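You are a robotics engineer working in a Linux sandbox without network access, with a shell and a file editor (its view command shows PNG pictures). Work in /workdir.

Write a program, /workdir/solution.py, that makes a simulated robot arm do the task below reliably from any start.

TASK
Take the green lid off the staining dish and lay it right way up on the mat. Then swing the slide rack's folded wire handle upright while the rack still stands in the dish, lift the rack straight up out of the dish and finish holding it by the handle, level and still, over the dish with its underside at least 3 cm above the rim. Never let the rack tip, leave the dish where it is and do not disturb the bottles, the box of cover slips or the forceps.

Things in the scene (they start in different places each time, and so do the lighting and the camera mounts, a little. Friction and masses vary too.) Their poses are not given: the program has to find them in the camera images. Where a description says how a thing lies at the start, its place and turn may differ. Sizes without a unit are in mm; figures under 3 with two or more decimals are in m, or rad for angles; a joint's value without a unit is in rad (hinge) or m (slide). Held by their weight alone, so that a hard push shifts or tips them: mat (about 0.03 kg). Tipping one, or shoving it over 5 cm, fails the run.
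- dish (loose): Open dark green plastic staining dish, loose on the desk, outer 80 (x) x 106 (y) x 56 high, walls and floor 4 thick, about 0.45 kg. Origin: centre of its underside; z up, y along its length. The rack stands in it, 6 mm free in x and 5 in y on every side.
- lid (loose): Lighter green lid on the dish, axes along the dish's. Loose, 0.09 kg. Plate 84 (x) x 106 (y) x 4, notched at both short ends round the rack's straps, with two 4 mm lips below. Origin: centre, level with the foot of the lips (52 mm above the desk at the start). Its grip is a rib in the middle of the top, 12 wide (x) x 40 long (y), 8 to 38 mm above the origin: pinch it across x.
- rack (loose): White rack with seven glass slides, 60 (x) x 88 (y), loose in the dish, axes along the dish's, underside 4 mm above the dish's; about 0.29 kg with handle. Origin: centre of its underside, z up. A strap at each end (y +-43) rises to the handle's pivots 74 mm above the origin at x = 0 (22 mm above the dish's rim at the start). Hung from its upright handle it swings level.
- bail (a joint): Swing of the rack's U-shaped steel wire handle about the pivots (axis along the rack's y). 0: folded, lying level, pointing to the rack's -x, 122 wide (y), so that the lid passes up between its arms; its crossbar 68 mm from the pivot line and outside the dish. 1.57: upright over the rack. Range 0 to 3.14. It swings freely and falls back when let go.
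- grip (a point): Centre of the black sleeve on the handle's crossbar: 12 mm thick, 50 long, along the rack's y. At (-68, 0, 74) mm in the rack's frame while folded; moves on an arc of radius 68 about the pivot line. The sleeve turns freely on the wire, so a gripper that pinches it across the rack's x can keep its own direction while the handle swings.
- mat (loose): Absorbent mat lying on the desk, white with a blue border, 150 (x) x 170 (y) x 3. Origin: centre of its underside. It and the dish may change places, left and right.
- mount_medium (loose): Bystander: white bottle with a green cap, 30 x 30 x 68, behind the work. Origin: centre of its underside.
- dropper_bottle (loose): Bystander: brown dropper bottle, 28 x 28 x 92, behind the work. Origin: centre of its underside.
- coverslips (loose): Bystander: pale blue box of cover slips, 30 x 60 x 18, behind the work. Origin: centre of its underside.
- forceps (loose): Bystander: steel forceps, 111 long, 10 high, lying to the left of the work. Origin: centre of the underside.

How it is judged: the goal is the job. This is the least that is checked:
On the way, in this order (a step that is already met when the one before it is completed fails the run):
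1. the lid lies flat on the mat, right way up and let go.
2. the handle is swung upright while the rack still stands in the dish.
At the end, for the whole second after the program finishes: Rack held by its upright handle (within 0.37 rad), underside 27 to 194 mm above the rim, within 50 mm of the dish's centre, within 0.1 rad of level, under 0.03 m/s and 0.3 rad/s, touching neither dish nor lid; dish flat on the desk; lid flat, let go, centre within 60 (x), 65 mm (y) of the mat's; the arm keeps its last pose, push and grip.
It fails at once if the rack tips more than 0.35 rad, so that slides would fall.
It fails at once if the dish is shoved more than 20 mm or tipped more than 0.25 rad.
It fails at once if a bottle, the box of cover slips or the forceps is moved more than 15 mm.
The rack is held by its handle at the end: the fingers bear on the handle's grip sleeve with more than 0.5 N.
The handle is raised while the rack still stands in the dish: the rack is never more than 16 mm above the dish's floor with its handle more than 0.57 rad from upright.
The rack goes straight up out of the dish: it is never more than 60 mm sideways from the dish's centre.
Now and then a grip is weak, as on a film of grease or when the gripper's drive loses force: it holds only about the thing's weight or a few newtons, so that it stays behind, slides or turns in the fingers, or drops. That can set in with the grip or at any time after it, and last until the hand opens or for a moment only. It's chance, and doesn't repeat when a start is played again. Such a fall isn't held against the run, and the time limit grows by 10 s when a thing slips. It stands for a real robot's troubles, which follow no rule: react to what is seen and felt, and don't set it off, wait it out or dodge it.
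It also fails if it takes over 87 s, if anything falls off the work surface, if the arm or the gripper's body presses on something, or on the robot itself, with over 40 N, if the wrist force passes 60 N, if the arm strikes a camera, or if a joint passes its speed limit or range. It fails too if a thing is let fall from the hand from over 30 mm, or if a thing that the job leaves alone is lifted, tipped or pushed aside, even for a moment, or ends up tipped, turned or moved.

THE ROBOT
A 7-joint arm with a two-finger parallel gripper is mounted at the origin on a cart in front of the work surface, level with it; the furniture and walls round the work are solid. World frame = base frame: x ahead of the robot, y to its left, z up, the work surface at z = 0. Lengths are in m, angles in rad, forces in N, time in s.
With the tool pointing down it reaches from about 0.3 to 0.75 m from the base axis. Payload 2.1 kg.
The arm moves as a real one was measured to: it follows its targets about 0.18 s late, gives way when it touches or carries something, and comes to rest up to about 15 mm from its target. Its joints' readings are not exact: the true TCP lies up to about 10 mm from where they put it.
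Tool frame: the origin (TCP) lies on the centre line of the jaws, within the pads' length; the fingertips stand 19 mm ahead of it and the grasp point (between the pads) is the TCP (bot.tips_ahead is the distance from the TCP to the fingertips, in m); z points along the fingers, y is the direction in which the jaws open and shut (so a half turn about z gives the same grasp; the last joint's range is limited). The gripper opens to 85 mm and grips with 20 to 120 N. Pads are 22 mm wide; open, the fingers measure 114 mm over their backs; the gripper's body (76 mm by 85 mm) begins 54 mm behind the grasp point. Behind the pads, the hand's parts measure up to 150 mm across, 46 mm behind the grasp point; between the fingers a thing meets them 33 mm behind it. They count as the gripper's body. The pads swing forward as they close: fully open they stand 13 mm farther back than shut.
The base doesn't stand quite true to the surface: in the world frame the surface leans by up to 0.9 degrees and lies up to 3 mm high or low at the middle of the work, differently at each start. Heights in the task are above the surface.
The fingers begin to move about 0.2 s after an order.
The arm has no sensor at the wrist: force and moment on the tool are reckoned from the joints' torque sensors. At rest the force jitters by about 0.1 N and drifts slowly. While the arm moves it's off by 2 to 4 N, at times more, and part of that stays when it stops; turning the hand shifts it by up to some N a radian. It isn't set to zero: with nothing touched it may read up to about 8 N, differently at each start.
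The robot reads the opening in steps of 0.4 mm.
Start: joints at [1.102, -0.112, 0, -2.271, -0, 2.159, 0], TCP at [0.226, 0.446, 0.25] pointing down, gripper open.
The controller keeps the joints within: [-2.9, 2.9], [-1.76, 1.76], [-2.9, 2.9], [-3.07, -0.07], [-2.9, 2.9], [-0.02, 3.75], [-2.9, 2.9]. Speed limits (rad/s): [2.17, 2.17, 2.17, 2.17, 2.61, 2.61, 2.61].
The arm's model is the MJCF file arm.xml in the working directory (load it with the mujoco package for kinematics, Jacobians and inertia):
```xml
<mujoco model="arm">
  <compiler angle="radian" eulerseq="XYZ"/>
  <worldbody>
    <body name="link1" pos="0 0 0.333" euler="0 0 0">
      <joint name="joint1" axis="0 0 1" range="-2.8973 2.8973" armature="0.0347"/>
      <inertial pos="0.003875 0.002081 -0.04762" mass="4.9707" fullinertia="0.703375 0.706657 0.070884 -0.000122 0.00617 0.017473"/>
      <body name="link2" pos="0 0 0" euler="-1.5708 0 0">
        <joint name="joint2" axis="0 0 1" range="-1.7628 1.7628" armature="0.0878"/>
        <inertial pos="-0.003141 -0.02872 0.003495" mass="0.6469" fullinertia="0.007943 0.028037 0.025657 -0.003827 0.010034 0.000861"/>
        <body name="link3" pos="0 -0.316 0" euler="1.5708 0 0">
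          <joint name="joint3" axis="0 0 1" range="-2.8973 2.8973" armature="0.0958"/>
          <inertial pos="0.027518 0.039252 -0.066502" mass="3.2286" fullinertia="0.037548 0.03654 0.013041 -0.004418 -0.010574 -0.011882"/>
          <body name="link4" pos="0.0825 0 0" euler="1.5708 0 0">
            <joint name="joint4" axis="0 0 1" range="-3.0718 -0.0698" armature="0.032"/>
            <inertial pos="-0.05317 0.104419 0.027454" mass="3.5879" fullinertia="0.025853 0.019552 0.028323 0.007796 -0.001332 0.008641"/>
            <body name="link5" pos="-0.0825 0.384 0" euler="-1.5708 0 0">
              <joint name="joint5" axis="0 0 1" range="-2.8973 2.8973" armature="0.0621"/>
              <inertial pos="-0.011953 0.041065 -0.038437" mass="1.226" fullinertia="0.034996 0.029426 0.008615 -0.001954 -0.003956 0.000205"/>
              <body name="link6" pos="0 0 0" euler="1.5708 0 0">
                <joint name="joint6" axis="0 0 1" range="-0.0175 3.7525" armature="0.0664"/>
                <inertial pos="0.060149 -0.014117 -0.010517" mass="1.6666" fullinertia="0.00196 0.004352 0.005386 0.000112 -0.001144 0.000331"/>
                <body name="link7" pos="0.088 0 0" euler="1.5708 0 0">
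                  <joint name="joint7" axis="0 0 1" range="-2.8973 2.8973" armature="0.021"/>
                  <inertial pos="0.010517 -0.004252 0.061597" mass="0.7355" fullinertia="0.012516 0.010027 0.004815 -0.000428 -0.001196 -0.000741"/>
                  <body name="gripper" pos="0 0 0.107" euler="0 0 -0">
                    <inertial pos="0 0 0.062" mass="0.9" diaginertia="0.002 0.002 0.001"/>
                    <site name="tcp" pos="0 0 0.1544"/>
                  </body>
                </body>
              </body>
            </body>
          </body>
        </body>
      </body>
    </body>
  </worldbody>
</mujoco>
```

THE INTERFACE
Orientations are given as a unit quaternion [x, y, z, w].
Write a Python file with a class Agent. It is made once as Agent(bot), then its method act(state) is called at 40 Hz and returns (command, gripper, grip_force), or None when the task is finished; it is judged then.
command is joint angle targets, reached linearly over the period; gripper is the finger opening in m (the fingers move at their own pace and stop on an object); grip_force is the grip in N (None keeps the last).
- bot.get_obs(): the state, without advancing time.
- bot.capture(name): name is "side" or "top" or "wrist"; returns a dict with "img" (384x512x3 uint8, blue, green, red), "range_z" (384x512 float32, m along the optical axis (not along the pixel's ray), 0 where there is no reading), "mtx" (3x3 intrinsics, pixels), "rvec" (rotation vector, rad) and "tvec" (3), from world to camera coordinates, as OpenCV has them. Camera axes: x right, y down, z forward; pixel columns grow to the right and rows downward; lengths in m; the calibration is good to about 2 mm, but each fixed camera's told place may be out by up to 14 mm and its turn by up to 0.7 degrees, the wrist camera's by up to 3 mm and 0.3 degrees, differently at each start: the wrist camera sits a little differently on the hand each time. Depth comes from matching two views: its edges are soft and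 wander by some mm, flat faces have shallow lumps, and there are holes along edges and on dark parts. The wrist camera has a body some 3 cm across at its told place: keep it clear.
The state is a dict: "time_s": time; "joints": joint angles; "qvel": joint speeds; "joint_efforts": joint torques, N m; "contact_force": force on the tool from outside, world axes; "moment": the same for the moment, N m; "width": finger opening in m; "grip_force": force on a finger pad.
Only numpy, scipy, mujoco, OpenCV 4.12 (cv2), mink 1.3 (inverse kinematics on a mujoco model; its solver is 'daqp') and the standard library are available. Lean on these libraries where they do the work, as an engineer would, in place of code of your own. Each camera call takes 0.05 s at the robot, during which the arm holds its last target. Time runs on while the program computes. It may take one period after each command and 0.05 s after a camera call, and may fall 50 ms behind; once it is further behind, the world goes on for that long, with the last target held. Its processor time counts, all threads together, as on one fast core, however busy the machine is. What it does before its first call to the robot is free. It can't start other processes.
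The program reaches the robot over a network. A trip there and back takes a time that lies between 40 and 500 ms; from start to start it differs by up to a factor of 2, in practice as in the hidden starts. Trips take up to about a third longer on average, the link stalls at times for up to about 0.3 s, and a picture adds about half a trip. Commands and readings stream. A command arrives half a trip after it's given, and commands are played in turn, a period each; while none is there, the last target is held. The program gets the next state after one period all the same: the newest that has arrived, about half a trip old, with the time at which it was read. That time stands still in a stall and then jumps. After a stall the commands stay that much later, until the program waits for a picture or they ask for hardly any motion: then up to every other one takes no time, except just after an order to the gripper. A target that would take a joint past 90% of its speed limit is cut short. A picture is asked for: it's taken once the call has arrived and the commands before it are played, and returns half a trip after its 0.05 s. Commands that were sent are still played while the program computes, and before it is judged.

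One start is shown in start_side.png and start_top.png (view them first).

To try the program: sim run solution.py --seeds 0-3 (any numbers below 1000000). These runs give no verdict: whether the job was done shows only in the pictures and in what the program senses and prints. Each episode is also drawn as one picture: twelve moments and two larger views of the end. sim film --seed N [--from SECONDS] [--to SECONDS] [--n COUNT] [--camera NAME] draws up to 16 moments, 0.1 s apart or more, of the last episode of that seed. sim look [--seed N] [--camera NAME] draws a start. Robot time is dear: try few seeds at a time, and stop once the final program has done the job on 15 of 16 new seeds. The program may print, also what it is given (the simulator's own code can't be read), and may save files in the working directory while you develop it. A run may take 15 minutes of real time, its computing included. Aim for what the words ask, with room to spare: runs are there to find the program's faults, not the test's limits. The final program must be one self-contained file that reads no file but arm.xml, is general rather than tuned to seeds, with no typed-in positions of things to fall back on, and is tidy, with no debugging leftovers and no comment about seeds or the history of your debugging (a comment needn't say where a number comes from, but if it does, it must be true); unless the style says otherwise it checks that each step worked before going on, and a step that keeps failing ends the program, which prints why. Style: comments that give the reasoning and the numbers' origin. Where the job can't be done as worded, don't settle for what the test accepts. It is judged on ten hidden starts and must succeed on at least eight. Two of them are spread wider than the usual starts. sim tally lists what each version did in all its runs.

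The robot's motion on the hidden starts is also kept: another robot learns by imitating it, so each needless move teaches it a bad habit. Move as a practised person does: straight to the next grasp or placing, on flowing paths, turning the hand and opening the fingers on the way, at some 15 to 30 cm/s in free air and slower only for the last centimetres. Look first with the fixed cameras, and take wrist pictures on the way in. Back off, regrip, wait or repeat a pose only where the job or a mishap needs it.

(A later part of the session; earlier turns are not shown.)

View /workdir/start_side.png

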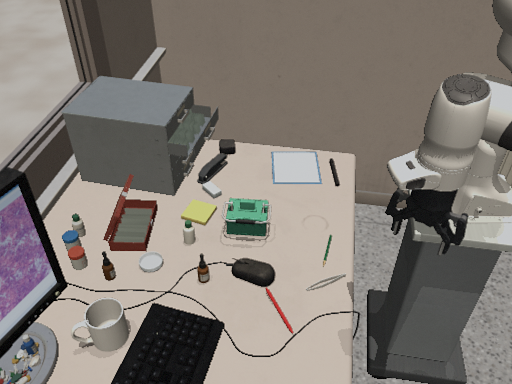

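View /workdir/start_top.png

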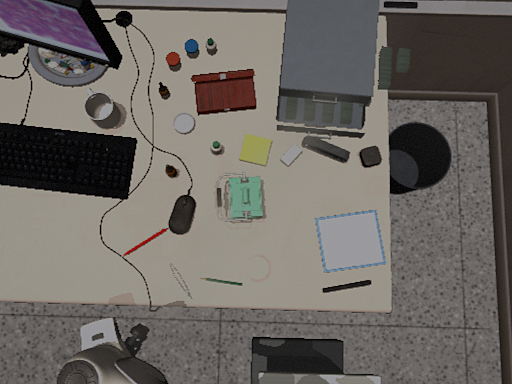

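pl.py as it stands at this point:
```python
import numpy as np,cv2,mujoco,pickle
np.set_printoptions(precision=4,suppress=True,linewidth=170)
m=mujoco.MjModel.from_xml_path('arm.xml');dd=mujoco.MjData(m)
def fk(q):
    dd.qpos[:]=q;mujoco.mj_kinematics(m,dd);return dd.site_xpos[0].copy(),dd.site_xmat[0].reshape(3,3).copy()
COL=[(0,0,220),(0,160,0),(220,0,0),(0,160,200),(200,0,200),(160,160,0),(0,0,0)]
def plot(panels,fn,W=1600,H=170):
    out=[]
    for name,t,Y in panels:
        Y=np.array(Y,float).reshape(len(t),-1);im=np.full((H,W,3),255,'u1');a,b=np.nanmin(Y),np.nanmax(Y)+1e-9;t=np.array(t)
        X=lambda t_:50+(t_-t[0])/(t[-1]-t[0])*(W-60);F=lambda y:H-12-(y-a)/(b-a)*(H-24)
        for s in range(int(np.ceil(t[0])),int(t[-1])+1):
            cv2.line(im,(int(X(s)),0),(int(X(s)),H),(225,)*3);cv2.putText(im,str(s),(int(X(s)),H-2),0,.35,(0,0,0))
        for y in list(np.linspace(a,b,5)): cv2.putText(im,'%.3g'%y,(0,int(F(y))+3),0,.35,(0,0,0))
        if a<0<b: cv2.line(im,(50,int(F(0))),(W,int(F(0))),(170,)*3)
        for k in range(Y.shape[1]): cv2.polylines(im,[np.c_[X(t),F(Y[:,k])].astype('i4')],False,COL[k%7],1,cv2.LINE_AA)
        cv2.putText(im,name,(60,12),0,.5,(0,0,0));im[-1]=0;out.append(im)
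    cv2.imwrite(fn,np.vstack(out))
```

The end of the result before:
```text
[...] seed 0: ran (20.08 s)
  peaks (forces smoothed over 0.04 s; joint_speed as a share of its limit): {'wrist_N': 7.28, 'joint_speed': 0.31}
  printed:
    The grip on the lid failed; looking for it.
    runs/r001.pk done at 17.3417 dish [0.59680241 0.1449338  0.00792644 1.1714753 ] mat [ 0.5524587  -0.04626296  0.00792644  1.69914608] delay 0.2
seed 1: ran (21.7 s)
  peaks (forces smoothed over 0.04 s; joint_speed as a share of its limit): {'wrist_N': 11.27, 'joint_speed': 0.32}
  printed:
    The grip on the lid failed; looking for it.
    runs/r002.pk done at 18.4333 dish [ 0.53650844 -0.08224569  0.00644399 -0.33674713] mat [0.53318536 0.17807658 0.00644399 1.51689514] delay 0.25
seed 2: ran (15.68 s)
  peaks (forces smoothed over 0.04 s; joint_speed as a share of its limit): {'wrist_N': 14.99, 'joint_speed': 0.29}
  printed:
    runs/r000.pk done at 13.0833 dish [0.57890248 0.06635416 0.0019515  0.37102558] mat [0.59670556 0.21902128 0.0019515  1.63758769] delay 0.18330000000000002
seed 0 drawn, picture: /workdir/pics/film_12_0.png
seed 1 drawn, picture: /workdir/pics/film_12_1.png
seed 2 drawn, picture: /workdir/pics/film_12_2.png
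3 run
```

```bash
cd /workdir; cat > rv.py <<'E'
from pl import *
import sys,solution as S
def load(n): return pickle.load(open('runs/r%03d.pk'%n,'rb'))
def show(n):
    r=load(n);log=r['log'];t=np.arange(len(log))/40
    P=np.array([fk(l[3]['joints'])[0] for l in log]);Pc=np.array([l[0][:3] for l in log]);ts=np.array([l[3]['time_s'] for l in log])
    d=r['delay']*40;k=np.arange(len(log));Pd=np.stack([np.interp(k-d,k,Pc[:,j]) for j in range(3)],1)
    tilt=np.array([fk(l[3]['joints'])[1][:2,2] for l in log])
    sp=np.linalg.norm(np.gradient(P,axis=0),axis=1)*40
    plot([('ref',t,Pc-Pc[-1]),('err mm',t,(1000*(P-Pd)).clip(-8,8)),('trim',t,[1000*l[4][:3] for l in log]),('tilt',t,tilt),('speed',t,np.c_[sp.clip(0,.4),np.linalg.norm(np.gradient(Pc,axis=0),axis=1)*40]),('F',t,[l[3]['contact_force'] for l in log]),('w',t,np.array([[l[2],l[3]['width']] for l in log]).clip(0,.04)),('gf',t,[l[3]['grip_force'] for l in log]),('ts-t',t,ts-t)],'pics/a.png',H=150)
    ims=[c['img'] for n,k,o,c in r['pics'][1:]][:9];ims+=[0*ims[0]]*(9-len(ims))
    cv2.imwrite('pics/w.png',np.vstack([np.hstack(ims[k:k+3]) for k in(0,3,6)]))
if __name__=='__main__': show(int(sys.argv[1]))
E
python rv.py 1
```

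View /workdir/pics/a.png

View /workdir/pics/w.png

View /workdir/pics/film_12_0.png

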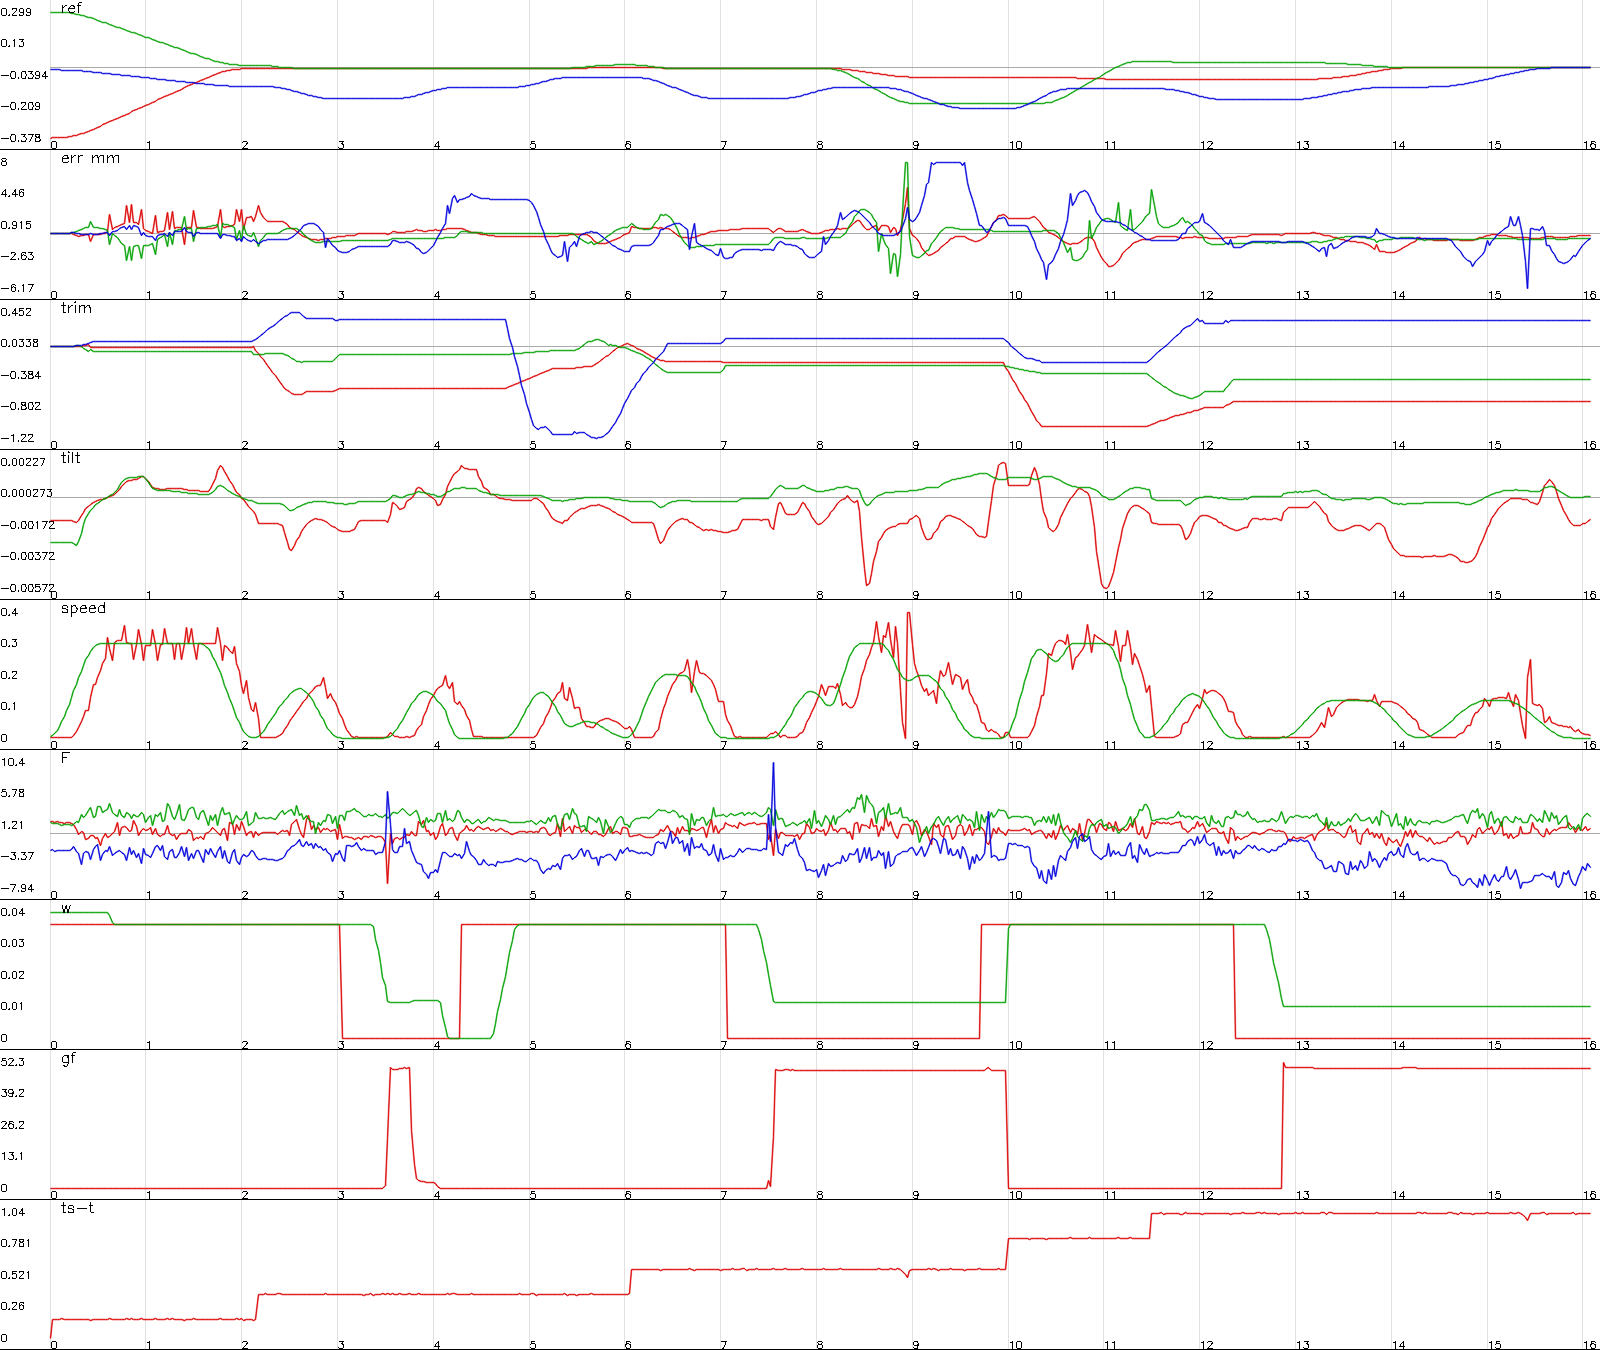

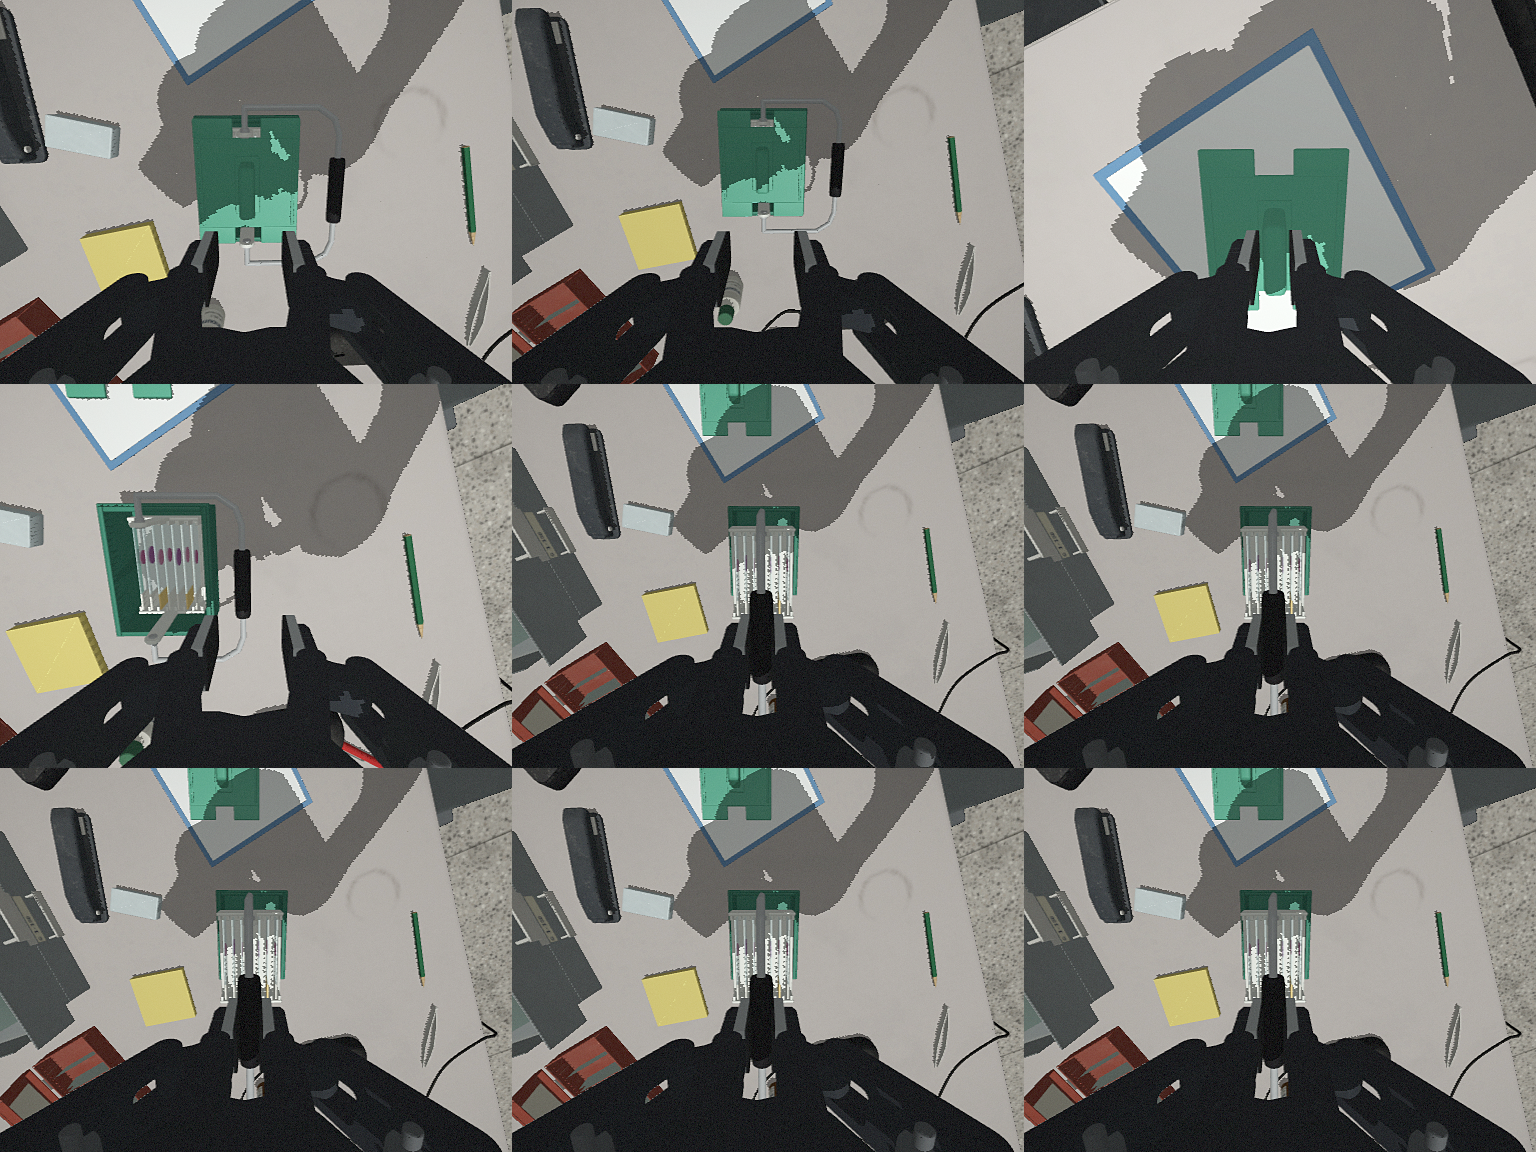

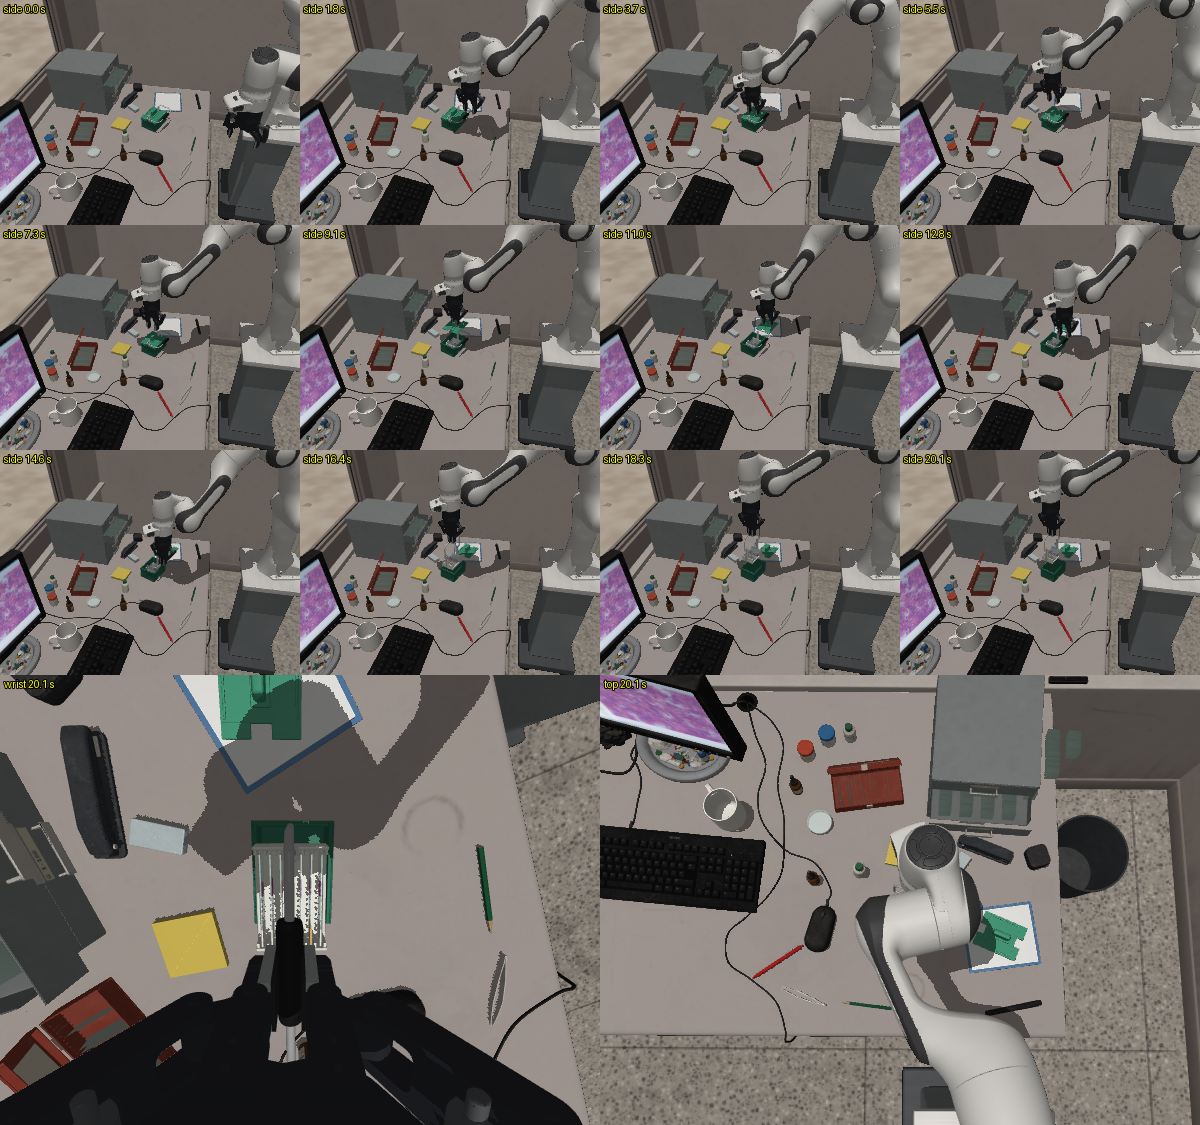

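```bash
cd /workdir; cat > sw.py <<'E'
from rv import *
def swing(n,verbose=True):
    r=load(n);ps=r['pics'][-8:];out=[];ts=[]
    for _,k,o,c in ps:
        v=S.View(c);p,R=fk(o['joints']);T=(v.points-p)@R
        # rack body: bright, unsaturated, 0.07..0.16 below the TCP
        m=v.valid&(T[...,2]>.085)&(T[...,2]<.15)&(abs(T[...,1])<.045)&(abs(T[...,0])<.06)&~v.green
        g=cv2.cvtColor(c['img'],cv2.COLOR_BGR2GRAY).astype('f4')
        # lateral place of the rack's near end, from its green background
        rows=np.nonzero(m.sum(1)>30)[0];r0=rows[0]+3
        if not out: R0=r0;c0=int(np.median(np.nonzero(m[r0])[0]));ref=g
        win=np.s_[R0-3:R0+22,c0-34:c0+34];W=np.eye(2,3,dtype='f4')
        mk=np.zeros(g.shape,'u1');mk[R0+1:R0+22,c0-30:c0-6]=1;mk[R0+1:R0+22,c0+6:c0+30]=1
        try: cv2.findTransformECC(g,ref,W,cv2.MOTION_TRANSLATION,(3,50,1e-5),mk,1)
        except: W[:]=np.nan
        out.append(-W[0,2]*np.median(v.depth[m])/272*1000);ts.append(o['time_s'])
    sl=v.valid&v.dark&(abs(T[...,1])<.003)&(T[...,0]<-.013)&(T[...,0]>-.03)&(abs(T[...,2])<.03)
    print(n,'lat mm',np.round(out,2),'dt %.2f'%np.median(np.diff(ts)),'rack h',np.percentile(v.height[m],[10,50,90]).round(4),'below tcp',np.percentile(T[m][:,2],[10,50,90]).round(4),'sleeve top z %.4f n %d'%(np.median(T[sl][:,2]),sl.sum()),'tcp',p[2].round(4),'w',o['width'])
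if __name__=='__main__':
    for n in sys.argv[1:]: swing(int(n))
E
python sw.py 0 1 2; python rv.py 2
```

View /workdir/pics/a.png

View /workdir/pics/w.png

```text
0 lat mm [-0.    0.   -0.   -0.   -0.   -0.01 -0.    0.  ] dt 0.18 rack h [0.1126 0.1205 0.1321] below tcp [0.1208 0.1325 0.1402] sleeve top z -0.0034 n 329 tcp 0.2552 w 0.01008
1 lat mm [ 0.    0.02  0.03  0.03 -0.06  0.03  0.04  0.04] dt 0.20 rack h [0.1117 0.1205 0.1314] below tcp [0.1214 0.1323 0.1411] sleeve top z -0.0022 n 289 tcp 0.2611 w 0.01008
2 lat mm [ 0.    0.01  0.01  0.01 -0.   -0.01  0.02 -0.  ] dt 0.27 rack h [0.1125 0.1206 0.1321] below tcp [0.1209 0.1323 0.1405] sleeve top z -0.0029 n 363 tcp 0.2596 w 0.01008
```

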